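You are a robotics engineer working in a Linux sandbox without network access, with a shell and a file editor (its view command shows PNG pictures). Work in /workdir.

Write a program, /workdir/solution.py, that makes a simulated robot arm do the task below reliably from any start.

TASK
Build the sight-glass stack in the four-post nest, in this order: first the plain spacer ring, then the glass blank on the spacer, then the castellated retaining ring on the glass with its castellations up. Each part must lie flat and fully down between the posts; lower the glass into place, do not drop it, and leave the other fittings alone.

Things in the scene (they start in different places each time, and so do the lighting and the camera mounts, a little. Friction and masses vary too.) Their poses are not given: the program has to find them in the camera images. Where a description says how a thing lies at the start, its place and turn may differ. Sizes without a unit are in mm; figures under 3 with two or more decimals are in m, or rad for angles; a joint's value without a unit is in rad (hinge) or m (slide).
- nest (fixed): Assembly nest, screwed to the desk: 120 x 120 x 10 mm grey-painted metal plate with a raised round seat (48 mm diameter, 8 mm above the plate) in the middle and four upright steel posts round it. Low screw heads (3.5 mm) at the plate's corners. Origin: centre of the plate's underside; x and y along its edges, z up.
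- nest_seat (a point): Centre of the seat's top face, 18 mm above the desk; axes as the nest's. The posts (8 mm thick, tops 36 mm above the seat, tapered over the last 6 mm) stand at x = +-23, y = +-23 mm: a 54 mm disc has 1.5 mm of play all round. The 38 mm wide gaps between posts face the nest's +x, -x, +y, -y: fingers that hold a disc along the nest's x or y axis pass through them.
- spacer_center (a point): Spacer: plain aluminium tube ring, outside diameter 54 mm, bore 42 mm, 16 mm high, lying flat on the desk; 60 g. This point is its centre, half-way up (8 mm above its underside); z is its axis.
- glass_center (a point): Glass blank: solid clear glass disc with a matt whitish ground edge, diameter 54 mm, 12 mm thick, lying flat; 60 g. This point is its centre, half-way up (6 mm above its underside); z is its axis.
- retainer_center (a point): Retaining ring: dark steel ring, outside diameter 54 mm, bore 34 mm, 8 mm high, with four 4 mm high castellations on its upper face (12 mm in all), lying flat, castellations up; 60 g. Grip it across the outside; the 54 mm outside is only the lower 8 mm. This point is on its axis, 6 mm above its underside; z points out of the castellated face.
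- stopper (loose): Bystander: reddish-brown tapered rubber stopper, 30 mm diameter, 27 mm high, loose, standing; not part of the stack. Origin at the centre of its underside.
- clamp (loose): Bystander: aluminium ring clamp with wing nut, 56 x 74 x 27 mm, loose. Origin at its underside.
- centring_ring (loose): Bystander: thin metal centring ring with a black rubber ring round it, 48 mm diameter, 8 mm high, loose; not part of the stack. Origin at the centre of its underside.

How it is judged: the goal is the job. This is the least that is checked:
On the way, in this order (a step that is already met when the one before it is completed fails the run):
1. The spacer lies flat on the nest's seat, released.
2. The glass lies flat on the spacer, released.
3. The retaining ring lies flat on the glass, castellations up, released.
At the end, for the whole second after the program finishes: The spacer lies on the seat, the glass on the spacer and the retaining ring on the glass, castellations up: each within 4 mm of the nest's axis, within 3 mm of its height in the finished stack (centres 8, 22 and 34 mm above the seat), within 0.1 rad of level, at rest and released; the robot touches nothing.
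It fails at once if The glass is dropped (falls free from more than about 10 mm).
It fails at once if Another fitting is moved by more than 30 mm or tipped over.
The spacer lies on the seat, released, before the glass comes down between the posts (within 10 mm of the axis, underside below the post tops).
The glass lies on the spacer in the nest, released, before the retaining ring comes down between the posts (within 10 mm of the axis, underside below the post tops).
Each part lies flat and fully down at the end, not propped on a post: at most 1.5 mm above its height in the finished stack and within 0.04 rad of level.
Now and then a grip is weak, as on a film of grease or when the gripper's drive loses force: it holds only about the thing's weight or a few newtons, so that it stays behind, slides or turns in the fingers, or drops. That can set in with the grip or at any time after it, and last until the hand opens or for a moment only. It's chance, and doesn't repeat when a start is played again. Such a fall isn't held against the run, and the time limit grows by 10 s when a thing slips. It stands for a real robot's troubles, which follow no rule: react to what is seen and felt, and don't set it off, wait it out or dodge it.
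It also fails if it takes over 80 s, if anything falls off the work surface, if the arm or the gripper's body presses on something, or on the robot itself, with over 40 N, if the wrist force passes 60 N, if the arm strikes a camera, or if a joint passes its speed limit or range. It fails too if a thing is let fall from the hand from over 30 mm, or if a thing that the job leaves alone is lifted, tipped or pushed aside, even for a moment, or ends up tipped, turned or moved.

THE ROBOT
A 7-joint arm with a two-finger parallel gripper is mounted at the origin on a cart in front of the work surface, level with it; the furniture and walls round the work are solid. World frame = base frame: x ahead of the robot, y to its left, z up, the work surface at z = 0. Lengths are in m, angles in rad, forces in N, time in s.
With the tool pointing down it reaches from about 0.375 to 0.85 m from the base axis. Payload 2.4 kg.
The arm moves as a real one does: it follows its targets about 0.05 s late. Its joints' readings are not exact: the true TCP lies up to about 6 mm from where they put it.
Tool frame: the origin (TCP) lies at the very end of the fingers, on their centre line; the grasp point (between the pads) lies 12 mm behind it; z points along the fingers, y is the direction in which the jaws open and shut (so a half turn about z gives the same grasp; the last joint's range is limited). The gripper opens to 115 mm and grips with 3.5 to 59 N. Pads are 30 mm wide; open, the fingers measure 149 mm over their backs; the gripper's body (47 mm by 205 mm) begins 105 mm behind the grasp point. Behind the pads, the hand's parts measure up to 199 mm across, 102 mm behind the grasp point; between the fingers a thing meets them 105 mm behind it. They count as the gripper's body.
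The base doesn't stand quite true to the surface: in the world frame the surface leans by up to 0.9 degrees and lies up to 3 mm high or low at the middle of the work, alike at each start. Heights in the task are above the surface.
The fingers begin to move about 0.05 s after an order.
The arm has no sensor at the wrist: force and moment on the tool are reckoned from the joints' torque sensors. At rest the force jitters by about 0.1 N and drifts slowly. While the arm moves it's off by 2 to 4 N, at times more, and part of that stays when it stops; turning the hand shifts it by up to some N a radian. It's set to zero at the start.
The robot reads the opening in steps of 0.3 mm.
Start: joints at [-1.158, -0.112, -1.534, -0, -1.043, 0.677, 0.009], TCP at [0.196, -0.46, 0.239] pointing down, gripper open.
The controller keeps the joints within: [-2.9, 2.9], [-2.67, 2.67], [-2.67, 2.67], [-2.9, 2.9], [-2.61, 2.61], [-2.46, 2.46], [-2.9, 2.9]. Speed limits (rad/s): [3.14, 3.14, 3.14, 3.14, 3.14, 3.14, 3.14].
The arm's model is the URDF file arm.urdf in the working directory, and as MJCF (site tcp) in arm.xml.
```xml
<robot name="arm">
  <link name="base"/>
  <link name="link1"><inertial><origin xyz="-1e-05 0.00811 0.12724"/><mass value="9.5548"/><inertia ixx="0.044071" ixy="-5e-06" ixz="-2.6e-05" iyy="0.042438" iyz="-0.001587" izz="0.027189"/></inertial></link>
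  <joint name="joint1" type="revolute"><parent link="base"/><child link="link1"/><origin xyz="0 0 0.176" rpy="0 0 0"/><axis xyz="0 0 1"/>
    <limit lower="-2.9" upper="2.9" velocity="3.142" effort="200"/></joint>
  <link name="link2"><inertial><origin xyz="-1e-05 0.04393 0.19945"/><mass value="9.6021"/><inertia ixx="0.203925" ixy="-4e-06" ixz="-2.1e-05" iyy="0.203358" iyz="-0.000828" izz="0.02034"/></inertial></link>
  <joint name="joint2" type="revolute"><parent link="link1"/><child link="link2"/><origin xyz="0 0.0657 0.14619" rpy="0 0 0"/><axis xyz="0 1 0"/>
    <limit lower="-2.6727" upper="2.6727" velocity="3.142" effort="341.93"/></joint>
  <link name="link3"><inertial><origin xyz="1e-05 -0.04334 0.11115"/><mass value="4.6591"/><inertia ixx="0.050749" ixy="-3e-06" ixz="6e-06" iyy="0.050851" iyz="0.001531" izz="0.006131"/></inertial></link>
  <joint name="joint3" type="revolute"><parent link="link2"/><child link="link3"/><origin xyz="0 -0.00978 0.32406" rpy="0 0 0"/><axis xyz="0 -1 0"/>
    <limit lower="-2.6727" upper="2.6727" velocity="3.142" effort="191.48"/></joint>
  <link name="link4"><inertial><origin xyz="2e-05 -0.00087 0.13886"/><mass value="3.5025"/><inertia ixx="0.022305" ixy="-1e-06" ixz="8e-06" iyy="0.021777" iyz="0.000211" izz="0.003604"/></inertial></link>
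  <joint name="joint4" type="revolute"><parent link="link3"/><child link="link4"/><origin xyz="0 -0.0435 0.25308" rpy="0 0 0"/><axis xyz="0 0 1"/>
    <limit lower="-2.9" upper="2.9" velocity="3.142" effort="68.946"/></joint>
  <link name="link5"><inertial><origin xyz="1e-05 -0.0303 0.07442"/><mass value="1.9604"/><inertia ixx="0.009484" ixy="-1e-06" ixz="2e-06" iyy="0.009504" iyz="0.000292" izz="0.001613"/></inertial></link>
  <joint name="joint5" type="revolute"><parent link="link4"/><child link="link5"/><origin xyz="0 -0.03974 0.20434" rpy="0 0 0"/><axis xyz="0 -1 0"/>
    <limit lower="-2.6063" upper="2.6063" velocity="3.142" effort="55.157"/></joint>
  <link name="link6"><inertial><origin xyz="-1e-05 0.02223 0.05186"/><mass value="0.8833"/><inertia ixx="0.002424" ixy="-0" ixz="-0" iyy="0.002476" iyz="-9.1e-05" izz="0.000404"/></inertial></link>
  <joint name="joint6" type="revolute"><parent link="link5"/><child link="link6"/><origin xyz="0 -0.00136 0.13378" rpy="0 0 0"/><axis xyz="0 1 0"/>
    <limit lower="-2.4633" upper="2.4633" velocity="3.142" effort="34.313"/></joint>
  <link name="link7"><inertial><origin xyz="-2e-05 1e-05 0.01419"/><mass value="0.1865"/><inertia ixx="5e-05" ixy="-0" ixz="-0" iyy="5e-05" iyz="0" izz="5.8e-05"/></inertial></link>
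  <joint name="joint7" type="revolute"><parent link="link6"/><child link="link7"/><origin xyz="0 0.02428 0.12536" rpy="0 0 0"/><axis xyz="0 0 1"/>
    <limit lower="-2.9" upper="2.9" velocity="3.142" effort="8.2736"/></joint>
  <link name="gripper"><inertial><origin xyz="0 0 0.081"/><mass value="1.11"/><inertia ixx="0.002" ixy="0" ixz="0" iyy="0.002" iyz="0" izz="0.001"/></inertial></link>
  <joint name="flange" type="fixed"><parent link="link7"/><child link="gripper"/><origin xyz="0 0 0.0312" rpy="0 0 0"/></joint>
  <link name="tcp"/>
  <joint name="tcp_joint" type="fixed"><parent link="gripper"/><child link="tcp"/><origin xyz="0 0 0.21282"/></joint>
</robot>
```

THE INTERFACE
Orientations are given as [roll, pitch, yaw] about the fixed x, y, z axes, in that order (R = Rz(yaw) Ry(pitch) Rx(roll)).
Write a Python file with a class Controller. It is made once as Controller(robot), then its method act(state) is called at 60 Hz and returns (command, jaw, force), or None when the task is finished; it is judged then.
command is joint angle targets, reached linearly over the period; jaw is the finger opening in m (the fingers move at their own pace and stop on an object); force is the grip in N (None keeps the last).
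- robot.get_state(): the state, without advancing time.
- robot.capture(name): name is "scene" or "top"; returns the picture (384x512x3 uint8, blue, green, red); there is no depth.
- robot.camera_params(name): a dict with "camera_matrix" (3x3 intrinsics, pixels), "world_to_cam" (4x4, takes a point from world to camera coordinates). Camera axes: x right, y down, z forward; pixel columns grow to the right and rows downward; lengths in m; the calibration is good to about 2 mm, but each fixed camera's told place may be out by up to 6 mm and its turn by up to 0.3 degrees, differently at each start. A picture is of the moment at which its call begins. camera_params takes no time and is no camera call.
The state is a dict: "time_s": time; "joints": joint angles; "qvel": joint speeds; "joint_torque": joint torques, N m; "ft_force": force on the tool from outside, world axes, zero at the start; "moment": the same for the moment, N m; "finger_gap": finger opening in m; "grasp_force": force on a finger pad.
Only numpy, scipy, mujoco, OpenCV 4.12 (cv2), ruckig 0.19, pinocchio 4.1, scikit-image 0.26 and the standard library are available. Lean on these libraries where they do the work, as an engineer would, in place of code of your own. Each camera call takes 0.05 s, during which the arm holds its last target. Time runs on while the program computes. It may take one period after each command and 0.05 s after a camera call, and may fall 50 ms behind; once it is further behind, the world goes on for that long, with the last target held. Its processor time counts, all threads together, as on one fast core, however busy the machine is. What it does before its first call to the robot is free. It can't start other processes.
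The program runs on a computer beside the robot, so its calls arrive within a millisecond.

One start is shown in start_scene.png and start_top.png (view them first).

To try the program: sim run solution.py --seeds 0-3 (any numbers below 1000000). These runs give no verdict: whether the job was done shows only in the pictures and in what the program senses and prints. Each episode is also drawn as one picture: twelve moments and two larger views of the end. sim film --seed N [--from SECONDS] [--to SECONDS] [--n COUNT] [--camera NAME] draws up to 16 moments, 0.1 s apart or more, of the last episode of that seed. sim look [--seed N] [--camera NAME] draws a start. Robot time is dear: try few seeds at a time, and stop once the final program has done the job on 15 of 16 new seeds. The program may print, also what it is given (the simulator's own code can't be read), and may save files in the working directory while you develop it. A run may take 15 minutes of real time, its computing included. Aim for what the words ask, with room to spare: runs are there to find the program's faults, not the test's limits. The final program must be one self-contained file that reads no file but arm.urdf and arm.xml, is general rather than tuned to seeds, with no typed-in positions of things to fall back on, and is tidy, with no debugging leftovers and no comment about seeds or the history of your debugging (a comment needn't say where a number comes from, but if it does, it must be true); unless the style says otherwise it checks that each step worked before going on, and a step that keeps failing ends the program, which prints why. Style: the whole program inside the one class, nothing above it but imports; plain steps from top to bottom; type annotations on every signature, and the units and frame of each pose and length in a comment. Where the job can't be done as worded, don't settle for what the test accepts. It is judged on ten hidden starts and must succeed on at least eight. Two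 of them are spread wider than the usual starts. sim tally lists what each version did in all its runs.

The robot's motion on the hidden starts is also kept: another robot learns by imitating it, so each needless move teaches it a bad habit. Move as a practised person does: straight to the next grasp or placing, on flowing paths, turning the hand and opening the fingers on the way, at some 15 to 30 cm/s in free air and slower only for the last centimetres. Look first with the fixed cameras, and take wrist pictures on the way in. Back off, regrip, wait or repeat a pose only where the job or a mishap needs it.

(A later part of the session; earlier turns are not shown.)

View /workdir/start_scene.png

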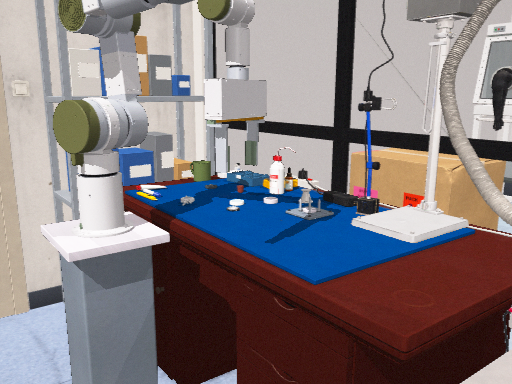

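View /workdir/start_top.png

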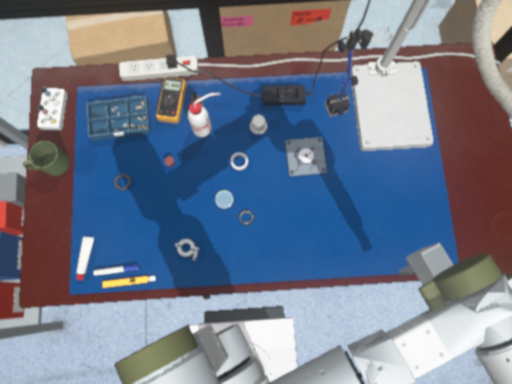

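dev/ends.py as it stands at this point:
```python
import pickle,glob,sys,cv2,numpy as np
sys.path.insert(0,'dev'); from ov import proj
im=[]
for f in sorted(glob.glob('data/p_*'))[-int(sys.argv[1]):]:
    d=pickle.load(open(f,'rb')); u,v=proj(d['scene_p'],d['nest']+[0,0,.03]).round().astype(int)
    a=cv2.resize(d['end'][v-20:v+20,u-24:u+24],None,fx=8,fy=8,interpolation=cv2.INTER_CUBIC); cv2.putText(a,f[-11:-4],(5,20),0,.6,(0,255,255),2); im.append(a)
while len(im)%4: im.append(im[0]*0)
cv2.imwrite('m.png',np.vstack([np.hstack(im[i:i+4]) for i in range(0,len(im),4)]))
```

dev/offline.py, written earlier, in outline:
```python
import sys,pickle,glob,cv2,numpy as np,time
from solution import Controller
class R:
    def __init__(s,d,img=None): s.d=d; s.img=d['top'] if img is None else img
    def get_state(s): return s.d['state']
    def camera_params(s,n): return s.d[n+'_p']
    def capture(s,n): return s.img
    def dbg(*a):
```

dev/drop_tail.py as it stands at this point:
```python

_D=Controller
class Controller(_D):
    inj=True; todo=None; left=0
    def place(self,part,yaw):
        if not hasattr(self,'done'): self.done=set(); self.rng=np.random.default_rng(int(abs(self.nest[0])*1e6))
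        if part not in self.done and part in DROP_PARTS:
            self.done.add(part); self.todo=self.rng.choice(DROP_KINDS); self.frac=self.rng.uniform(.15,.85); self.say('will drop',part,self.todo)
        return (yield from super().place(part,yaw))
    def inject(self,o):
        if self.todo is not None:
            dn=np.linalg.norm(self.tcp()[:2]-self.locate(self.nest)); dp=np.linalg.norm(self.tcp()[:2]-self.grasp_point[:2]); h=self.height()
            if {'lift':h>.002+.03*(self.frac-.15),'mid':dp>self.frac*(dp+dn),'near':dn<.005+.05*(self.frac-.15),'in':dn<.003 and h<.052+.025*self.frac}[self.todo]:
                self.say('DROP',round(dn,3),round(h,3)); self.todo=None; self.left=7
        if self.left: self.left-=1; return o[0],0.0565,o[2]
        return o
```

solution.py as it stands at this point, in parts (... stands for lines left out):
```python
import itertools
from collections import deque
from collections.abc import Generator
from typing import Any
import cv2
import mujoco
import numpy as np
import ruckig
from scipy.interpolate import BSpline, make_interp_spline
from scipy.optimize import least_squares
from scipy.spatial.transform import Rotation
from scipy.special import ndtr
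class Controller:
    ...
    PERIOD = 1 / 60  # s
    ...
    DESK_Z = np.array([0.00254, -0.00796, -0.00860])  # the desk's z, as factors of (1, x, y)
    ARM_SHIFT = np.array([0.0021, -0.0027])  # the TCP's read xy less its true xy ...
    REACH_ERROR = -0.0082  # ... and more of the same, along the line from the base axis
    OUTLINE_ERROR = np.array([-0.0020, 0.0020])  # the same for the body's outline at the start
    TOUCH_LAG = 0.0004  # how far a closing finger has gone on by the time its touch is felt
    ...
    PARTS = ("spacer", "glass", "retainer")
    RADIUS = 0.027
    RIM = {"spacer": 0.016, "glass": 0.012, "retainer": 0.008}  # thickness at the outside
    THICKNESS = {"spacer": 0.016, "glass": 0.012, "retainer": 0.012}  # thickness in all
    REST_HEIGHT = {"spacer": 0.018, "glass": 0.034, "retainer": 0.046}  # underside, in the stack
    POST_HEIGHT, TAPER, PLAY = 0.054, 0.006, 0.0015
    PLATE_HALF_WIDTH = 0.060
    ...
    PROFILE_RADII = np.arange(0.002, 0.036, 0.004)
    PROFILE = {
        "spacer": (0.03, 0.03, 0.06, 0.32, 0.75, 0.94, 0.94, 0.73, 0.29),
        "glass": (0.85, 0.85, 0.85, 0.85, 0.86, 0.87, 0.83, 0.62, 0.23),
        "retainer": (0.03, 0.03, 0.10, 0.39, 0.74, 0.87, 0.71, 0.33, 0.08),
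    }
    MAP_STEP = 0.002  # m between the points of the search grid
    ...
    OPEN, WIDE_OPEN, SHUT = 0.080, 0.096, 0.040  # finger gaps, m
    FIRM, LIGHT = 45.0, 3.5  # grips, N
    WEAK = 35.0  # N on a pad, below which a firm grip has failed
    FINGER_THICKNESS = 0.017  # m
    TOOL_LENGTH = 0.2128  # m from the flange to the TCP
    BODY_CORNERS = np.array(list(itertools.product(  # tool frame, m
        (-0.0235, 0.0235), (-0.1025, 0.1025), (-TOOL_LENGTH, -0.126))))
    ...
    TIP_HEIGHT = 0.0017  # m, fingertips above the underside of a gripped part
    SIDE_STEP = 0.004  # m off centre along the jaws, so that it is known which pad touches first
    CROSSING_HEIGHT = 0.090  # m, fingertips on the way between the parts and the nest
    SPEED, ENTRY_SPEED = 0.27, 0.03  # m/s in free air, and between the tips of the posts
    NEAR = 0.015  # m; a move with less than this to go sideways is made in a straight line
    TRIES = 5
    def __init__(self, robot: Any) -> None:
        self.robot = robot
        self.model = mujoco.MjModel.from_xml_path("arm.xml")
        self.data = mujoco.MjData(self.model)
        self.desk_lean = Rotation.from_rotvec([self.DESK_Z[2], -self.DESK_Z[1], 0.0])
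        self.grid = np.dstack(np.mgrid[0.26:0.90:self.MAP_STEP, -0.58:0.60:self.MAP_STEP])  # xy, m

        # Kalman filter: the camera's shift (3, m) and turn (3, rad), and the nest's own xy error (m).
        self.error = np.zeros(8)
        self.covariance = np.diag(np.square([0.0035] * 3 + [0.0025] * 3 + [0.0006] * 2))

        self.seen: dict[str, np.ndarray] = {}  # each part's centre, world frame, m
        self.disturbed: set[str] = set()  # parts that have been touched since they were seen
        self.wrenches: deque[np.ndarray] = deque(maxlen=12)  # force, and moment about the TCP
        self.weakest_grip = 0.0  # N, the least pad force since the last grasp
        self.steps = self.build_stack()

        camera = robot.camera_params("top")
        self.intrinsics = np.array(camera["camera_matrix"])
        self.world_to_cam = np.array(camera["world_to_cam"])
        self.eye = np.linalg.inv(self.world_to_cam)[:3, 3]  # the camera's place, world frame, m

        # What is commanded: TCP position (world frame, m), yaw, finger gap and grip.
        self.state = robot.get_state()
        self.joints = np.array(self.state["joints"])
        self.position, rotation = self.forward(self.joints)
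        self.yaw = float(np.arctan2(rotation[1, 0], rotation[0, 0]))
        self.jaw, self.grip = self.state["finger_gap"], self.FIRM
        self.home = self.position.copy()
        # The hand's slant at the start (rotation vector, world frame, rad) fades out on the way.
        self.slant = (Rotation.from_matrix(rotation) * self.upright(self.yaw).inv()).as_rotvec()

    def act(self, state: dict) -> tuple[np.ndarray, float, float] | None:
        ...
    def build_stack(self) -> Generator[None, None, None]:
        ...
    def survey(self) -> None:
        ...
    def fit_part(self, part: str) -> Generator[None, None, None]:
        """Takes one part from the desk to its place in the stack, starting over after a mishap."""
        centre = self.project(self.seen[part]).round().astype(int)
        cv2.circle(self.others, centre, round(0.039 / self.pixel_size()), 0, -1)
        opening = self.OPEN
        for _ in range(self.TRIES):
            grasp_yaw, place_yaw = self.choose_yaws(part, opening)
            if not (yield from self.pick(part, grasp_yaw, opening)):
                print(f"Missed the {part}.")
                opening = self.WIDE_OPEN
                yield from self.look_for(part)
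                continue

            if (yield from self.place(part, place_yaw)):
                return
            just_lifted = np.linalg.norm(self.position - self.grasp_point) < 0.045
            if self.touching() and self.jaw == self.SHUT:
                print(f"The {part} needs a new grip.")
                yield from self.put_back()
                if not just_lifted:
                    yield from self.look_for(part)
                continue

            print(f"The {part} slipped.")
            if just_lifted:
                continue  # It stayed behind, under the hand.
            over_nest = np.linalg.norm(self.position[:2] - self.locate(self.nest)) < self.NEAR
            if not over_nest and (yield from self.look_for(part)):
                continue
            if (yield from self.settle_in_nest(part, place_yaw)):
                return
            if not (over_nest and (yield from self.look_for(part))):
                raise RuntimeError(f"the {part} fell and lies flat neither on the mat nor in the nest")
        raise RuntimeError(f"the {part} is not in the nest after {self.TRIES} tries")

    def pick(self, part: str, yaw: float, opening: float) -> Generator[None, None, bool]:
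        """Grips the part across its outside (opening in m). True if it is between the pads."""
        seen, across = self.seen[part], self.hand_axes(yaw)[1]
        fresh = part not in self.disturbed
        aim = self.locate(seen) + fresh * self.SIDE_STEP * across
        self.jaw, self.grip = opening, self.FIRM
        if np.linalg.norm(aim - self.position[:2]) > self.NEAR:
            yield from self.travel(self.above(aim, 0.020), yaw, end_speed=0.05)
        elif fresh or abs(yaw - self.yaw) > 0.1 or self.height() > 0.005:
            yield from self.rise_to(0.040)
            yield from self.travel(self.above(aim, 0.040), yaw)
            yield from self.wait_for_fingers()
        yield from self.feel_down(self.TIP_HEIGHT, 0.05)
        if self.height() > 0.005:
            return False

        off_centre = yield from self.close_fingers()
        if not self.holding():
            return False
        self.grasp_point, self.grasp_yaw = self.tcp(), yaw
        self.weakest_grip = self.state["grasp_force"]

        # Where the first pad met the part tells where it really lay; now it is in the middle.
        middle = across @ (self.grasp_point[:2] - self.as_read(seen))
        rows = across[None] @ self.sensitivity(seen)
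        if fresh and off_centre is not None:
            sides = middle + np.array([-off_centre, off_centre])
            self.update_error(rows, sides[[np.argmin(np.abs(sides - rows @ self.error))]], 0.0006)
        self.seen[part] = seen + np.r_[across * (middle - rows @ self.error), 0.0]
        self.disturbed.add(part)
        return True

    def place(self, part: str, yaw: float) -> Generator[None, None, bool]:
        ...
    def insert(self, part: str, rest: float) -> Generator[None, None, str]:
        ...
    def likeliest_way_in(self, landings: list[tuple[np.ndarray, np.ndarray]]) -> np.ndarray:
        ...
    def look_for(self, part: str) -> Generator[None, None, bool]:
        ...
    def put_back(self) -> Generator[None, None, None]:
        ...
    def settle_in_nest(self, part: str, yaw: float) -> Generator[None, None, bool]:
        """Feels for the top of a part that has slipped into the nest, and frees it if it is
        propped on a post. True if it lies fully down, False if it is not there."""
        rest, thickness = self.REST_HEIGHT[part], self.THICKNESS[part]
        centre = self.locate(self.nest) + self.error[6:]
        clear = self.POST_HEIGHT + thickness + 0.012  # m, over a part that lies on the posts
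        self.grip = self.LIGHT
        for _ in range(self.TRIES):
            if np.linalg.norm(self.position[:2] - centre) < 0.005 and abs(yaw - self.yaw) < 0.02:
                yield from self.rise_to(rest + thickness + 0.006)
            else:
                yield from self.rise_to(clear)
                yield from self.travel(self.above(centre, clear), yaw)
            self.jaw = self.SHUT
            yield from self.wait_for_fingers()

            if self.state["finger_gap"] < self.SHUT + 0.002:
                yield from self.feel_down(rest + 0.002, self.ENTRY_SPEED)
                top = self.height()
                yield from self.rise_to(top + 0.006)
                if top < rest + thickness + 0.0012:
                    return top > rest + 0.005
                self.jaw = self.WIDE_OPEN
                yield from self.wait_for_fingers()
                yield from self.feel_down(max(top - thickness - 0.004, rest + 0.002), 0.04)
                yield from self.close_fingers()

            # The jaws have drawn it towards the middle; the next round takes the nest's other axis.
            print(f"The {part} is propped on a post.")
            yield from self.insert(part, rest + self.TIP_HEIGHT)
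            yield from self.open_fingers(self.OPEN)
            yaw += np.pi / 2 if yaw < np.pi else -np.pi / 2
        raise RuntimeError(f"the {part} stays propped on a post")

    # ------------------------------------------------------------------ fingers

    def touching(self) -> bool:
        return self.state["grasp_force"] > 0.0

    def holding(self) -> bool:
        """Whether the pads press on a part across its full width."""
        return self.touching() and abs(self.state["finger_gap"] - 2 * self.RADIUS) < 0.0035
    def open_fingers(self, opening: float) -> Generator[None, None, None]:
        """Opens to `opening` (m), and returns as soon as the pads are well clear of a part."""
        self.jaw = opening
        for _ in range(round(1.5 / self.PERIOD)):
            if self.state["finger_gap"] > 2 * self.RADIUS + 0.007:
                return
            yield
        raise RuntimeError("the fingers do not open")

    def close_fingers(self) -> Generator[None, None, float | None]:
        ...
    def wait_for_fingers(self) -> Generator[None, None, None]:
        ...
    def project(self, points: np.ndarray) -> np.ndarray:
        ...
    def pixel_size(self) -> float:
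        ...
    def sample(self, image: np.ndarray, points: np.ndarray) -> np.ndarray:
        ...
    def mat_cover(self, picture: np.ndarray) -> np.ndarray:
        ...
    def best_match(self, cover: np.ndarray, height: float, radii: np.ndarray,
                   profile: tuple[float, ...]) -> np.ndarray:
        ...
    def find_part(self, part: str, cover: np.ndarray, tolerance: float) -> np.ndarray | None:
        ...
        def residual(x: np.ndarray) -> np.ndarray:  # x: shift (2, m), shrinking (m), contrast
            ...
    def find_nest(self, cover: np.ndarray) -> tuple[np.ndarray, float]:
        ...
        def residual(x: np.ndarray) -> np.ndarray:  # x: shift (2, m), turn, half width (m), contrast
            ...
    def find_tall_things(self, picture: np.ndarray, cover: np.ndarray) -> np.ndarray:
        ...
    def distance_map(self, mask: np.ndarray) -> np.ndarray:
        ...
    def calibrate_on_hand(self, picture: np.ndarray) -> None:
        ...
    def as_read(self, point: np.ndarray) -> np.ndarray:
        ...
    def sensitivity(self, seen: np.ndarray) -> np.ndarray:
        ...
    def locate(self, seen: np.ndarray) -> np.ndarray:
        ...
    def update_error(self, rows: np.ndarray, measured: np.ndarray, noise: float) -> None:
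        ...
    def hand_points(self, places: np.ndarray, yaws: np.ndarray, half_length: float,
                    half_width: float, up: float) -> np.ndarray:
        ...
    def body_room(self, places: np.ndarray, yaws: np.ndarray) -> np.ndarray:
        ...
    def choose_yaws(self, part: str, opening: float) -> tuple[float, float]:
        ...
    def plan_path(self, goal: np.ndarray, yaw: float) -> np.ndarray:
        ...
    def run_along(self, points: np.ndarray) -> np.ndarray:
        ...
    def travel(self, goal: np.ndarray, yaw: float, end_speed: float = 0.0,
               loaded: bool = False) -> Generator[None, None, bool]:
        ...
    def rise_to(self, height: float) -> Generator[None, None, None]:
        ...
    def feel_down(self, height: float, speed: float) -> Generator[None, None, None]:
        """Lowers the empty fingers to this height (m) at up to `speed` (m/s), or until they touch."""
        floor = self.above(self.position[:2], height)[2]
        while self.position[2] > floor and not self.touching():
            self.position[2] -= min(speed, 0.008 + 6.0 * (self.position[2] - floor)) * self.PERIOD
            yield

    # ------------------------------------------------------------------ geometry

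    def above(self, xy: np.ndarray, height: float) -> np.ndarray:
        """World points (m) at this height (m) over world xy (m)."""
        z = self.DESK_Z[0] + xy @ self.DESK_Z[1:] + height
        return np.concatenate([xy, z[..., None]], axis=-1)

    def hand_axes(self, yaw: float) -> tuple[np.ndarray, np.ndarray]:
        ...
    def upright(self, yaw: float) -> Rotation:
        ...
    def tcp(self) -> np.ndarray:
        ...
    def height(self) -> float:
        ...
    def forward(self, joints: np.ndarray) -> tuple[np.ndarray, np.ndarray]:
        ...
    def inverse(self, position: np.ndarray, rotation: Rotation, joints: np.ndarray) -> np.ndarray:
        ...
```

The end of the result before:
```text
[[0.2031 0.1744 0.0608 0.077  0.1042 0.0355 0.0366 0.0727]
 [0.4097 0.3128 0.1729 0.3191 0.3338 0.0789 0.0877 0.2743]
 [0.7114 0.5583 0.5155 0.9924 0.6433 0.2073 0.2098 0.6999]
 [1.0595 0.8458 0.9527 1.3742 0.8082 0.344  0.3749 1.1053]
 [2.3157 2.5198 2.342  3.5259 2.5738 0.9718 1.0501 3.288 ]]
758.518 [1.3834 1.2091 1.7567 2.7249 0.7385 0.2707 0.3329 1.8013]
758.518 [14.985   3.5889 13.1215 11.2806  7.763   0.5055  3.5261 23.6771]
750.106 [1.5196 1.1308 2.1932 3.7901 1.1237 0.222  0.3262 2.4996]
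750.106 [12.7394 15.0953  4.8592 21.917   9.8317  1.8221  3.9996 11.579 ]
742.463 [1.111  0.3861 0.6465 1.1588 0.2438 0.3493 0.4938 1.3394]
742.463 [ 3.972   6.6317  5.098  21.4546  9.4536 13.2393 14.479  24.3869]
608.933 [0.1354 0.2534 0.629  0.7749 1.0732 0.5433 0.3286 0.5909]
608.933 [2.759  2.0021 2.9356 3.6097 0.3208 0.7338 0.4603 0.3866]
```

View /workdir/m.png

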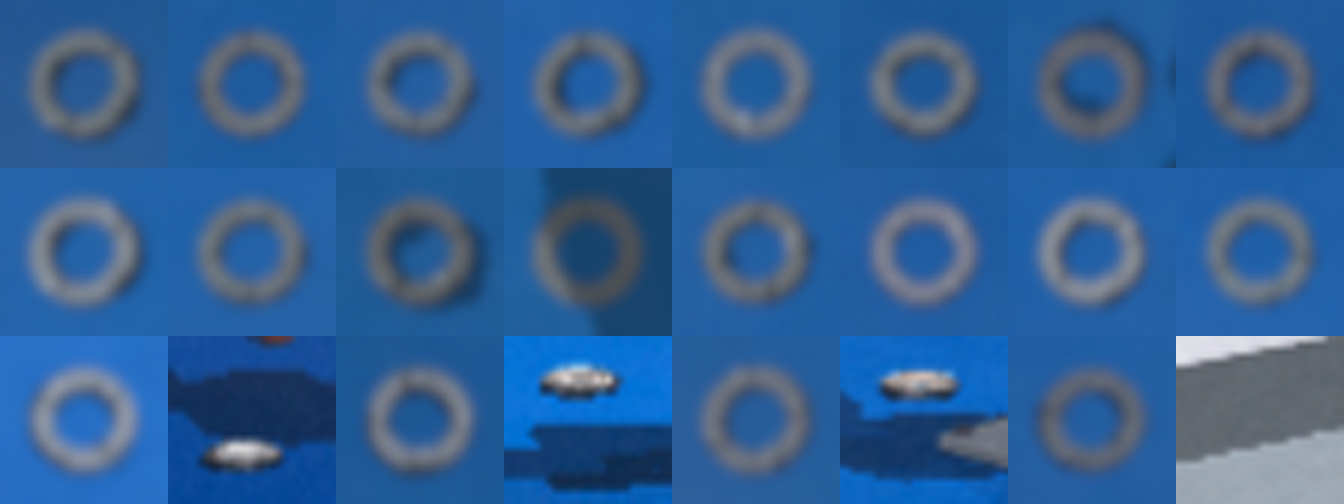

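```bash
cd /workdir; python - <<'E'
s=open('solution.py').read()
def rep(a,b):
    global s
    assert s.count(a)==1,a
    s=s.replace(a,b)
rep('''        opening = self.OPEN
        for _''','''        opening, fallen = self.OPEN, False
        for _''')
rep("self.pick(part, grasp_yaw, opening)","self.pick(part, grasp_yaw, opening, fallen)")
rep('''            over_nest = np''','''            fallen = True
            over_nest = np''')
rep("def pick(self, part: str, yaw: float, opening: float) ->","def pick(self, part: str, yaw: float, opening: float, fallen: bool) ->")
rep('''        self.jaw, self.grip = opening, self.FIRM
''','''        self.jaw = opening
''')
rep('''        yield from self.feel_down(self.TIP_HEIGHT, 0.05)
        if self.height() > 0.005:
            return False

''','''        if fallen and part == "retainer":
            yield from self.check_castellations(0.0)
            fresh = False
        yield from self.feel_down(self.TIP_HEIGHT, 0.05)
        if self.height() > 0.005:
            return False

        self.grip = self.FIRM
''')
rep('''                if top < rest + thickness + 0.0012:
                    return top > rest + 0.005
                self.jaw = self.WIDE_OPEN
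                yield from self.wait_for_fingers()
                yield from self.feel_down(max(top - thickness - 0.004, rest + 0.002), 0.04)
                yield from self.close_fingers()
''','''                if top < rest + self.RIM[part] - 0.003:
                    return False
                level = top < rest + thickness + 0.0012
                self.jaw = self.OPEN if level else self.WIDE_OPEN
                yield from self.wait_for_fingers()
                if level and part == "retainer":
                    yield from self.check_castellations(rest)
                yield from self.feel_down(max(top - thickness - 0.004, rest + 0.002), 0.04)
                yield from self.close_fingers()
                if level:  # The right height could be chance, but not the right width as well.
                    there = self.holding() and self.height() < rest + 0.005
                    yield from self.open_fingers(self.OPEN)
                    return there
''')
rep('''    # ------------------------------------------------------------------ fingers
''','''    def check_castellations(self, underside: float) -> Generator[None, None, None]:
        """Feels whether the retainer between the open fingers, its underside at this height (m),
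        has turned over in a fall: its castellations are narrower than its rim."""
        yield from self.feel_down(underside + self.RIM["retainer"] + 0.0015, 0.05)
        if self.touching():
            return
        self.grip = self.LIGHT
        yield from self.close_fingers()
        upside_down = self.holding() and self.state["finger_gap"] > 2 * self.RADIUS - 0.0018
        yield from self.open_fingers(self.OPEN)
        if upside_down:
            yield from self.rise_to(self.CROSSING_HEIGHT)
            raise RuntimeError("the retainer fell and lies upside down")

    # ------------------------------------------------------------------ fingers
''')
open('solution.py','w').write(s)
t=open('dev/tail.py').read()
t=t.replace("    def inject(","""    def close_fingers(self):
        o=yield from super().close_fingers()
        if self.grip<10: self.say('light gap',self.state['finger_gap'],self.height())
        return o
    def inject(""")
open('dev/tail.py','w').write(t)
E
(echo "DROP_PARTS=('retainer',); DROP_KINDS=['mid','mid','mid','near']"; cat solution.py dev/tail.py dev/drop_tail.py) > dev/drop.py; sim run dev/drop.py --seeds 33,37,40,41,42 | tee -a dev/runs.txt | grep -v -i -E "weak|innov|will|drawn|seated"; python dev/ends.py 5
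```

View /workdir/m.png

```text
seed 33: ran (34.15 s, 0.08 s of it while the program computed)
  peaks (forces smoothed over 0.04 s; joint_speed as a share of its limit): {'wrist_N': 4.66, 'joint_speed': 0.32}
  printed:
    The spacer lies in the nest.
    The glass lies in the nest.
    19.82 DROP 0.078 0.095
    The retainer slipped.
    25.67 light gap 0.049319999999999996 0.01037293533008738
    Missed the retainer.
    31.62 light gap 0.052608 0.009349275540049615
    Stopped: the retainer fell and lies upside down.
    /workdir/data/p_1799217975.979.pkl
seed 37: ran (33.22 s, 0.09 s of it while the program computed)
  peaks (forces smoothed over 0.04 s; joint_speed as a share of its limit): {'wrist_N': 5.11, 'joint_speed': 0.2}
  printed:
    The spacer lies in the nest.
    The glass needs a new grip.
    The glass needs a new grip.
    The glass lies in the nest.
    21.19 DROP 0.351 0.096
    The retainer slipped.
    26.62 light gap 0.04247 0.009678056714358306
    The retainer lies in the nest.
    /workdir/data/p_1799217971.278.pkl
seed 40: ran (35.41 s, 0.09 s of it while the program computed)
  peaks (forces smoothed over 0.04 s; joint_speed as a share of its limit): {'wrist_N': 7.61, 'joint_speed': 0.7}
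  printed:
    The spacer needs a new grip.
    The spacer lies in the nest.
    The glass lies in the nest.
    21.76 DROP 0.117 0.096
    The retainer slipped.
    27.29 light gap 0.049594 0.01028729844873881
    Missed the retainer.
    32.88 light gap 0.052608 0.009444684821695621
    Stopped: the retainer fell and lies upside down.
    /workdir/data/p_1799217979.317.pkl
seed 41: ran (48.84 s, 0.09 s of it while the program computed)
  peaks (forces smoothed over 0.04 s; joint_speed as a share of its limit): {'wrist_N': 7.75, 'joint_speed': 0.23}
  printed:
    The spacer lies in the nest.
    The glass lies in the nest.
    21.84 DROP 0.223 0.097
    The retainer slipped.
    27.49 light gap 0.04521 0.010216724299672375
    Missed the retainer.
    33.36 light gap 0.044936 0.010153423116766093
    Missed the retainer.
    39.16 light gap 0.050415999999999996 0.009696641753058153
    Missed the retainer.
    44.99 light gap 0.050415999999999996 0.009842736044007008
    Missed the retainer.
    Stopped: the retainer is not in the nest after 5 tries.
    /workdir/data/p_1799217988.043.pkl
seed 42: ran (41.29 s, 0.09 s of it while the program computed)
  peaks (forces smoothed over 0.04 s; joint_speed as a share of its limit): {'wrist_N': 5.96, 'joint_speed': 0.25}
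  printed:
    The spacer lies in the nest.
    The glass lies in the nest.
    The retainer needs a new grip.
    20.36 DROP 0.369 0.097
    The retainer slipped.
    25.91 light gap 0.044936 0.010179824714286962
    Missed the retainer.
    31.73 light gap 0.044936 0.010071739038174009
    Missed the retainer.
    37.49 light gap 0.044936 0.010045599069327428
    Missed the retainer.
    Stopped: the retainer is not in the nest after 5 tries.
    /workdir/data/p_1799218017.624.pkl
5 run
```

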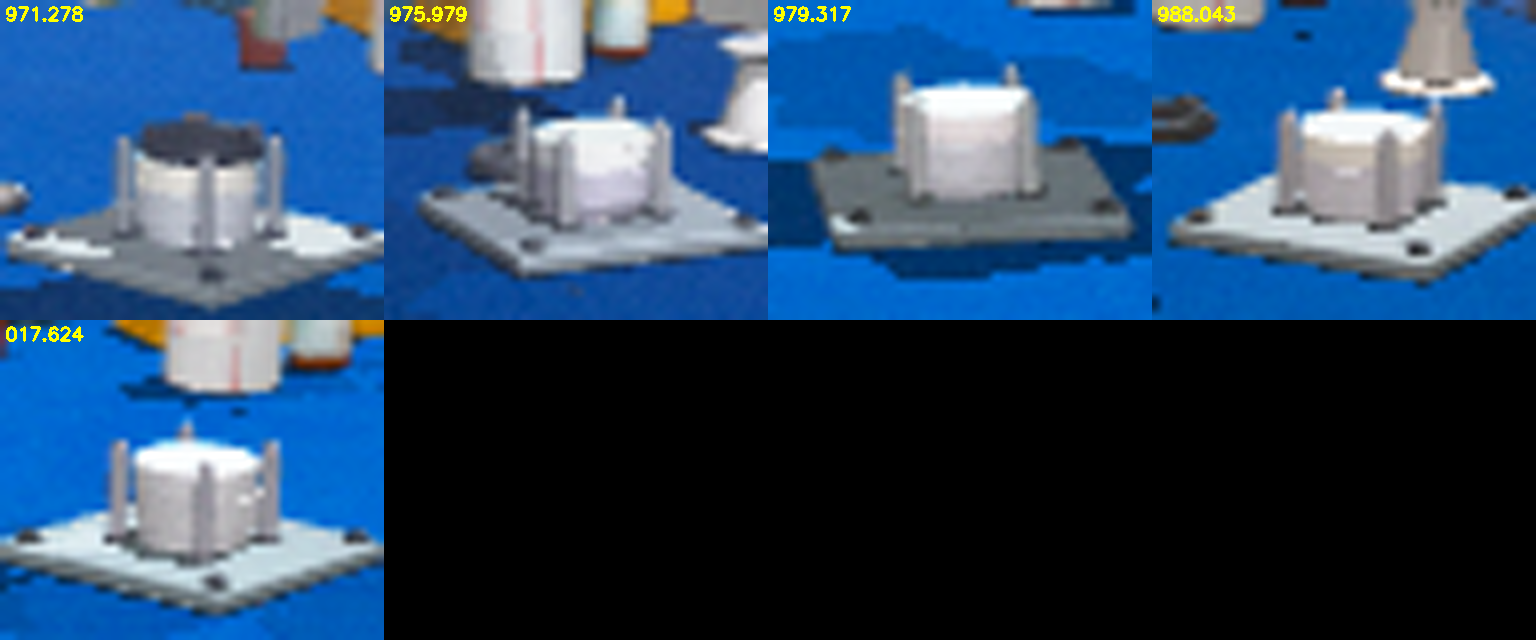

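```bash
cd /workdir; python - <<'E'
s=open('solution.py').read()
a=s.index("        floor = self.above(self.position[:2], height)[2]"); b=s.index("    # ------------------------------------------------------------------ geometry")
s=s[:a]+'''        floor = self.above(self.position[:2], height)[2]
        for _ in range(round(5.0 / self.PERIOD)):
            to_go = self.position[2] - floor
            if self.touching() or (to_go <= 0 and self.height() < height + 0.0005):
                return
            if to_go > 0:
                self.position[2] -= min(speed, 0.008 + 6.0 * to_go) * self.PERIOD
            yield

'''+s[b:]
s=s.replace('self.RIM["retainer"] + 0.0015','self.RIM["retainer"] + 0.0012')
open('solution.py','w').write(s)
E
(echo "DROP_PARTS=('retainer',); DROP_KINDS=['mid','mid','mid','near']"; cat solution.py dev/tail.py dev/drop_tail.py | sed 's/raise RuntimeError("the retainer fell and lies upside down")/print("FLIPPED")/; s/            yield from self.rise_to(self.CROSSING_HEIGHT)$//') > dev/drop.py; sim run dev/drop.py --seeds 33,40,41,42 | tee -a dev/runs.txt | grep -v -i -E "weak|innov|will|drawn|seated"; python dev/ends.py 4
```

View /workdir/m.png

```text
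seed 33: ran (38.91 s, 0.09 s of it while the program computed)
  peaks (forces smoothed over 0.04 s; joint_speed as a share of its limit): {'wrist_N': 10.97, 'joint_speed': 0.32}
  printed:
    The spacer lies in the nest.
    The glass needs a new grip.
    The glass lies in the nest.
    21.34 DROP 0.078 0.095
    The retainer slipped.
    27.12 light gap 0.052608 0.009357098868124735
    FLIPPED
    31.46 insert unsure dz 1.36 dur 1.73 Fmax [ 2.31  2.07 11.3 ]
    The retainer slipped.
    35.38 light gap 0.052608 0.05511451974105998
    FLIPPED
    36.52 light gap 0.05343 0.04745165924397688
    The retainer lies in the nest.
    /workdir/data/p_1799218089.742.pkl
seed 40: ran (32.08 s, 0.08 s of it while the program computed)
  peaks (forces smoothed over 0.04 s; joint_speed as a share of its limit): {'wrist_N': 7.83, 'joint_speed': 0.71}
  printed:
    The spacer lies in the nest.
    The glass lies in the nest.
    20.75 DROP 0.12 0.096
    The retainer slipped.
    26.23 light gap 0.052608 0.009290343372870411
    FLIPPED
    The retainer lies in the nest.
    /workdir/data/p_1799218081.215.pkl
seed 41: ran (45.38 s, 0.07 s of it while the program computed)
  peaks (forces smoothed over 0.04 s; joint_speed as a share of its limit): {'wrist_N': 5.36, 'joint_speed': 0.23}
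  printed:
    The spacer lies in the nest.
    The glass lies in the nest.
    21.82 DROP 0.223 0.097
    The retainer slipped.
    27.44 light gap 0.047402 0.009681104384984872
    Missed the retainer.
    33.36 light gap 0.048223999999999996 0.009707134487754634
    Missed the retainer.
    39.24 light gap 0.051238 0.009148064787644659
    The retainer lies in the nest.
    /workdir/data/p_1799218087.110.pkl
seed 42: ran (46.19 s, 0.07 s of it while the program computed)
  peaks (forces smoothed over 0.04 s; joint_speed as a share of its limit): {'wrist_N': 6.13, 'joint_speed': 0.25}
  printed:
    The spacer lies in the nest.
    The glass lies in the nest.
    18.99 DROP 0.369 0.097
    The retainer slipped.
    24.51 light gap 0.046306 0.009450645598916934
    Missed the retainer.
    30.34 light gap 0.047675999999999996 0.009686754676953024
    Missed the retainer.
    36.24 light gap 0.049046 0.009532841503943098
    Missed the retainer.
    42.24 light gap 0.049046 0.009629689619279895
    Missed the retainer.
    Stopped: the retainer is not in the nest after 5 tries.
    /workdir/data/p_1799218091.550.pkl
4 run
```

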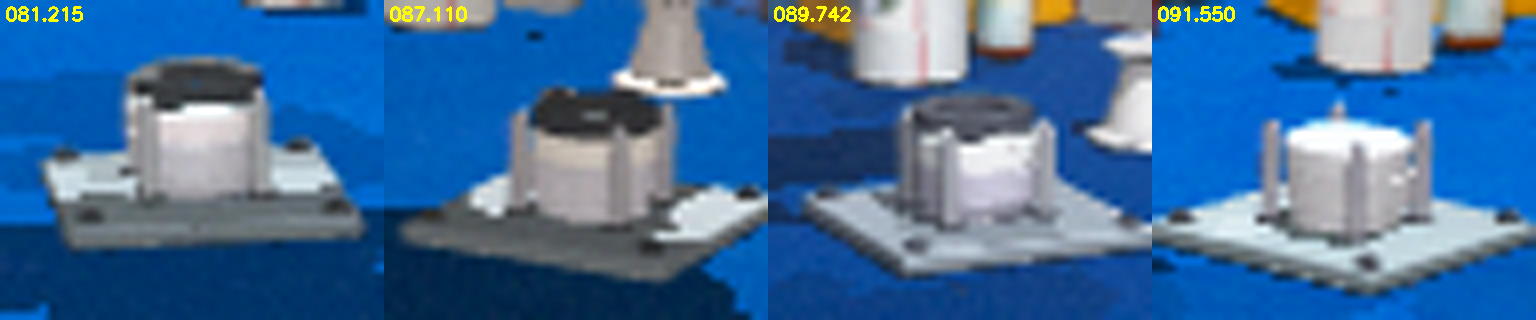

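```bash
cd /workdir; python - <<'E'
import pickle,numpy as np
np.set_printoptions(precision=2,suppress=True,linewidth=200)
L=pickle.load(open('data/p_1799218091.550.pkl','rb'))['log']; g=lambda k:np.array([l[k] for l in L]); t=g('time_s'); k=(t>24.2)&(t<25.2)
print(np.c_[t,g('h')*1e3,g('finger_gap')*1e3,g('jaw')*1e3,g('grasp_force')][k][::2])
E
```

```text
[[24.21  9.33 64.66 58.92  0.  ]
 [24.24  9.4  63.02 57.08  0.  ]
 [24.27  9.36 61.1  55.25  0.  ]
 [24.31  9.31 59.18 53.42  0.  ]
 [24.34  9.26 57.54 40.    0.12]
 [24.38  9.26 55.62 40.    0.09]
 [24.41  9.26 53.16 40.    0.09]
 [24.44  9.24 49.87 40.    0.08]
 [24.48  9.24 46.58 40.    6.07]
 [24.51  9.45 46.31 80.    5.98]
 [24.54  9.54 46.31 80.    6.03]
 [24.57  9.5  46.58 80.    4.06]
 [24.61  9.43 49.05 80.    2.82]
 [24.64  9.38 52.06 80.    2.62]
 [24.68  9.37 55.62 80.    2.51]
 [24.71  9.4  59.73 80.    2.47]
 [24.79  9.37 69.87 80.    2.56]
 [24.82  9.36 73.98 80.    2.52]
 [24.86  9.36 76.99 80.    2.5 ]
 [24.89  9.35 78.36 80.    2.51]
 [24.93  9.36 79.19 80.    2.53]
 [24.96  9.37 79.73 80.    2.52]
 [24.99  9.36 79.73 80.    2.5 ]
 [25.02  9.41 80.01 80.    2.37]
 [25.06  9.96 80.01 80.    0.53]
 [25.09 11.52 80.01 80.    0.  ]
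 [25.12 14.45 80.01 80.    0.  ]
 [25.16 18.81 80.01 80.    0.  ]
 [25.19 24.42 80.01 80.    0.  ]]
```

```bash
cd /workdir; python - <<'E'
s=open('solution.py').read()
a='''        self.grip = self.LIGHT
        yield from self.close_fingers()
        upside_down = self.holding() and self.state["finger_gap"] > 2 * self.RADIUS - 0.0018
        yield from self.open_fingers(self.OPEN)
'''
assert a in s
s=s.replace(a,'''        self.jaw, self.grip = 2 * self.RADIUS - 0.0035, self.LIGHT
        yield from self.wait_for_fingers()
        upside_down = self.holding() and self.state["finger_gap"] > 2 * self.RADIUS - 0.0019
        yield from self.open_fingers(self.OPEN)
''')
open('solution.py','w').write(s)
t=open('dev/tail.py').read()
t=t.replace("    def inject(","""    def open_fingers(self,o):
        if self.jaw>.05 and self.grip<10: self.say('cast gap',self.state['finger_gap'],self.state['grasp_force'],self.height())
        yield from super().open_fingers(o)
    def inject(""")
open('dev/tail.py','w').write(t)
E
(echo "DROP_PARTS=('retainer',); DROP_KINDS=['mid','mid','mid','near']"; cat solution.py dev/tail.py dev/drop_tail.py ) > dev/drop.py; sim run dev/drop.py --seeds 40,41,42,43,44 | tee -a dev/runs.txt | grep -v -i -E "weak|innov|will|drawn|seated"; python dev/ends.py 5
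```

View /workdir/m.png

```text
seed 40: ran (28.57 s, 0.08 s of it while the program computed)
  peaks (forces smoothed over 0.04 s; joint_speed as a share of its limit): {'wrist_N': 7.83, 'joint_speed': 0.71}
  printed:
    The spacer lies in the nest.
    The glass lies in the nest.
    20.75 DROP 0.12 0.096
    The retainer slipped.
    26.03 cast gap 0.052882 3.4985893120028777 0.009281228416855412
    Stopped: the retainer fell and lies upside down.
    /workdir/data/p_1799218151.258.pkl
seed 41: ran (34.7 s, 0.08 s of it while the program computed)
  peaks (forces smoothed over 0.04 s; joint_speed as a share of its limit): {'wrist_N': 4.05, 'joint_speed': 0.23}
  printed:
    The spacer needs a new grip.
    The spacer lies in the nest.
    The glass lies in the nest.
    23.22 DROP 0.223 0.097
    The retainer slipped.
    28.60 cast gap 0.050963999999999995 0.151245870947605 0.009404553911563572
    The retainer lies in the nest.
    /workdir/data/p_1799218159.752.pkl
seed 42: ran (30.82 s, 0.08 s of it while the program computed)
  peaks (forces smoothed over 0.04 s; joint_speed as a share of its limit): {'wrist_N': 5.49, 'joint_speed': 0.25}
  printed:
    The spacer lies in the nest.
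    The glass lies in the nest.
    19.00 DROP 0.369 0.097
    The retainer slipped.
    24.27 cast gap 0.050963999999999995 0.07666273042559624 0.00936103895034805
    The retainer lies in the nest.
    /workdir/data/p_1799218152.532.pkl
seed 43: ran (30.85 s, 0.08 s of it while the program computed)
  peaks (forces smoothed over 0.04 s; joint_speed as a share of its limit): {'wrist_N': 7.35, 'joint_speed': 0.22}
  printed:
    The spacer lies in the nest.
    The glass lies in the nest.
    24.28 DROP 0.014 0.087
    The retainer slipped.
    27.32 cast gap 0.050963999999999995 0.0 0.05519749928289607
    28.47 light gap 0.05343 0.04736871693967835
    The retainer lies in the nest.
    /workdir/data/p_1799218154.772.pkl
seed 44: ran (29.85 s, 0.08 s of it while the program computed)
  peaks (forces smoothed over 0.04 s; joint_speed as a share of its limit): {'wrist_N': 5.73, 'joint_speed': 0.21}
  printed:
    The spacer lies in the nest.
    The glass lies in the nest.
    20.87 DROP 0.138 0.095
    The retainer slipped.
    Stopped: the retainer fell and lies flat neither on the mat nor in the nest.
    /workdir/data/p_1799218182.634.pkl
5 run
```

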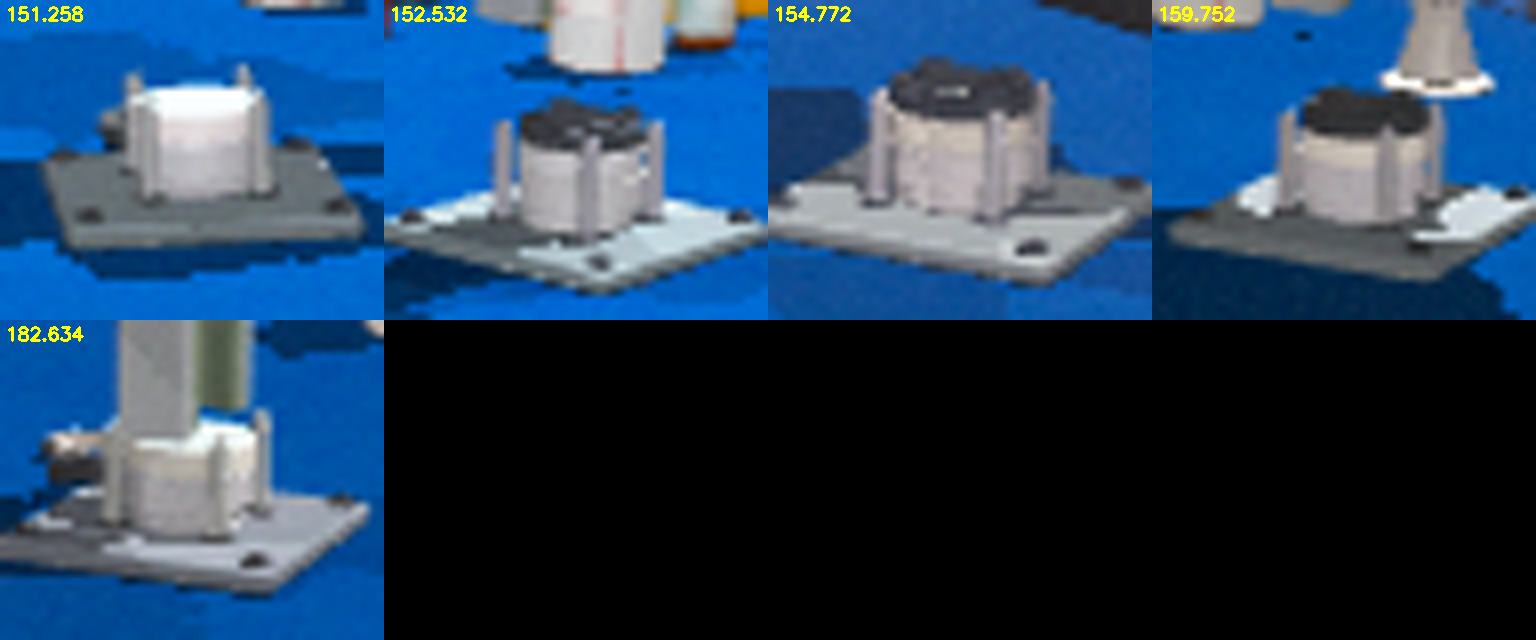

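```bash
cd /workdir; sed -i 's/np.mgrid\[0.26:0.90:self.MAP_STEP/np.mgrid[0.22:0.90:self.MAP_STEP/' solution.py; cat > dev/misc_tail.py <<'E'

_D=Controller
class Controller(_D):
    inj=True; n={}; left=0
    def pick(self,part,yaw,*a):
        if part=='spacer' and 'a' not in self.n: self.n['a']=1; self.seen[part]=self.seen[part]+np.r_[self.hand_axes(yaw)[1]*.016,0]; self.say('inject miss')
        return (yield from super().pick(part,yaw,*a))
    def place(self,part,yaw):
        e=self.error.copy(); first=part not in self.n; self.n[part]=1
        if part=='glass' and first:
            self.error[6:]+=self.hand_axes(yaw)[0]*.017; self.say('inject blocked'); r=yield from super().place(part,yaw); self.error=e; return r
        if part=='retainer' and first: self.left=14; self.say('inject stay')
        return (yield from super().place(part,yaw))
    def inject(self,o):
        if self.left: self.left-=1; return o[0],(0.056 if self.left<7 else o[1]),o[2]
        return o
E
cat solution.py dev/tail.py dev/misc_tail.py > dev/misc.py; sim run dev/misc.py --seeds 45-46 | tee -a dev/runs.txt | grep -v -i -E "weak|drawn"; python dev/ends.py 2
```

```bash
cd /workdir; for s in $(seq 200 339); do p=$(sim look --seed $s --camera top | awk '{print $2}'); mv $p looks/top_$s.png; done; cat > dev/off3.py <<'E'
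import sys; sys.path.insert(0,'dev')
from offline import *
D=[pickle.load(open(f,'rb')) for f in sorted(glob.glob('data/s_*'))]
P={}; pt=np.dstack(np.mgrid[-.034:.034:35j,-.034:.034:35j]); rr=np.linalg.norm(pt,axis=2); ims=[]
for f in sorted(glob.glob('looks/top_*')):
    c=Controller(R(D[0],cv2.imread(f))); c.calibrate_on_hand=lambda p:None
    try: c.survey()
    except RuntimeError as e: print(f,e); continue
    cov=c.mat_cover(c.robot.img); P.setdefault('nest',[]).append([*c.nest[:2],c.nest_yaw]); worst=9
    for p in c.PARTS:
        c2=cov.copy(); cv2.circle(c2,c.project(c.seen[p]).round().astype(int),13,0,-1); b=c.best_match(c2,0.005,c.PROFILE_RADII,c.PROFILE[p]); T=np.interp(rr,c.PROFILE_RADII,c.PROFILE[p])
        m=[np.sqrt(((c.sample(cov,c.above(x+pt,.005))-T)**2)[rr<.034].mean()) for x in(c.seen[p][:2],b)]; worst=min(worst,m[1]-m[0])
        cv2.circle(c.others,c.project(c.seen[p]).round().astype(int),13,0,-1); g,n=c.choose_yaws(p,c.OPEN); c.yaw=n; o=c.above(c.seen[p][:2],0); dist=c.distance_map((c.others>.6).astype(np.uint8))
        room=min(c.sample(dist,c.hand_points(o,np.array([g]),.061,.015,u)).min() for u in(0,.025))
        P.setdefault(p,[]).append([*m,m[1]-m[0],*c.seen[p][:2],room,c.body_room(o,np.array([g]))[0],c.body_room(c.nest,np.array([n]))[0],abs(g-n)])
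    im=c.robot.img.copy()
    for p,col in zip(c.PARTS,((0,0,255),(0,255,0),(0,255,255))): cv2.circle(im,c.project(c.seen[p]).round().astype(int),2,col,-1)
    cv2.circle(im,c.project(c.nest).round().astype(int),2,(255,0,255),-1); ims.append((worst,im[70:300,60:420]))
for k,v in P.items(): print(k,'\n',np.percentile(v,[0,2,50,100],axis=0))
ims.sort(key=lambda a:a[0]); im=[i[1] for i in ims[:12]]; cv2.imwrite('m2.png',np.vstack([np.hstack(im[i:i+4]) for i in(0,4,8)]))
E
python dev/off3.py
```

View /workdir/m.png

View /workdir/m2.png

```text
seed 45: ran (48.68 s, 0.09 s of it while the program computed)
  peaks (forces smoothed over 0.04 s; joint_speed as a share of its limit): {'wrist_N': 19.0, 'joint_speed': 0.23}
  printed:
    0.00 innov [-6.57  5.71] yaw 1.97
    0.00 inject miss
    Missed the spacer.
    8.36 innov [1.55] yaw 1.95
    11.68 insert seated dz -0.22 dur 1.55 Fmax [1.77 2.17 1.47]
    11.68 innov [ 0.54 -0.34] yaw 1.95
    The spacer lies in the nest.
    15.78 innov [-1.05] yaw 1.95
    15.78 inject blocked
    19.24 hop [3.5 3. ] push [2.92 2.23] h 55.1
    20.31 hop [-4.48  2.92] push [-7.52  9.73] h 54.8
    21.36 hop [-4.12  1.66] push [-15.47   6.83] h 54.9
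    22.43 hop [-4.37 -0.32] push [-13.07  -1.38] h 55.1
    23.46 hop [-4.46  1.18] push [-21.21   8.37] h 55.1
    24.49 hop [2.61 3.71] push [10.24 11.28] h 54.6
    25.51 insert blocked dz 19.32 dur 6.98 Fmax [ 3.7   2.75 14.02]
    The glass needs a new grip.
    35.12 innov [-0.15] yaw 1.95
    39.09 insert seated dz -0.12 dur 1.15 Fmax [2.01 1.16 1.43]
    39.09 innov [ 0.26 -0.43] yaw 1.95
    The glass lies in the nest.
    41.91 innov [0.31] yaw 1.95
    41.91 inject stay
    The retainer needs a new grip.
    46.26 insert seated dz -0.16 dur 0.85 Fmax [1.68 1.58 1.88]
    46.26 innov [ 0.28 -0.67] yaw 1.95
    The retainer lies in the nest.
    /workdir/data/p_1799218279.175.pkl
seed 46: ran (49.07 s, 0.1 s of it while the program computed)
  peaks (forces smoothed over 0.04 s; joint_speed as a share of its limit): {'wrist_N': 20.64, 'joint_speed': 0.27}
  printed:
    0.00 innov [-1.43  3.14] yaw 1.97
    0.00 inject miss
    Missed the spacer.
    8.30 innov [-0.46] yaw 1.72
    11.98 insert seated dz -0.22 dur 1.52 Fmax [1.97 1.73 2.14]
    11.98 innov [ 0.23 -0.27] yaw 1.72
    The spacer lies in the nest.
    15.43 innov [-0.11] yaw 1.72
    15.43 inject blocked
    18.25 hop [4.5 0.5] push [3.92 0.27] h 55.0
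    19.35 hop [-3.61  3.63] push [-12.73   7.92] h 54.5
    20.38 hop [-0.03 -4.46] push [ 6.73 -5.94] h 54.9
    21.45 hop [-3.25  0.61] push [-10.27   1.75] h 54.5
    22.58 hop [-4.07 -1.18] push [-11.7  -18.53] h 54.4
    23.73 hop [-4.39 -0.33] push [-13.06  -9.76] h 54.1
    24.87 insert blocked dz 18.03 dur 7.33 Fmax [ 2.42  2.82 13.92]
    The glass needs a new grip.
    33.95 innov [-0.08] yaw 1.72
    37.28 insert seated dz -0.23 dur 1.18 Fmax [2.59 2.57 1.38]
    37.28 innov [ 0.14 -0.48] yaw 1.72
    The glass lies in the nest.
    41.55 innov [1.19] yaw 1.72
    41.55 inject stay
    The retainer needs a new grip.
    46.67 insert seated dz 1.97 dur 0.97 Fmax [2.12 5.2  7.  ]
    46.67 innov [ 0.13 -5.31] yaw 1.72
    The retainer lies in the nest.
    /workdir/data/p_1799218286.503.pkl
2 run
```

```text
nest 
 [[ 0.3548 -0.4205 -0.6872]
 [ 0.3811 -0.3954 -0.6394]
 [ 0.5244 -0.2414  0.0415]
 [ 0.6852 -0.0538  0.6058]]
spacer 
 [[ 0.0435  0.1535  0.0514  0.3418 -0.0825  0.012   0.0201  0.0532  0.    ]
 [ 0.0526  0.1683  0.0852  0.4107 -0.0738  0.0123  0.0218  0.0677  0.    ]
 [ 0.0713  0.219   0.1461  0.53    0.1329  0.0393  0.1371  0.1494  0.    ]
 [ 0.1441  0.2566  0.1974  0.7183  0.4618  0.121   0.2893  0.2945  0.7854]]
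glass 
 [[ 0.0314  0.1499  0.066   0.3615 -0.1047  0.0104  0.0166  0.0525  0.    ]
 [ 0.0355  0.1597  0.0818  0.4157 -0.0719  0.0121  0.0218  0.0644  0.    ]
 [ 0.0532  0.1861  0.1316  0.5405  0.1004  0.0422  0.1221  0.1481  0.    ]
 [ 0.1215  0.1983  0.1553  0.7117  0.4231  0.1257  0.2972  0.2945  0.6981]]
retainer 
 [[ 0.0325  0.1642  0.0853  0.3889 -0.1262  0.0118  0.0204  0.0525  0.    ]
 [ 0.0379  0.1772  0.1023  0.4118 -0.0746  0.0123  0.021   0.0644  0.    ]
 [ 0.053   0.2084  0.1546  0.5474  0.1207  0.0486  0.1208  0.1481  0.    ]
 [ 0.0984  0.2364  0.1939  0.7286  0.4599  0.1275  0.2742  0.2945  0.9599]]
```

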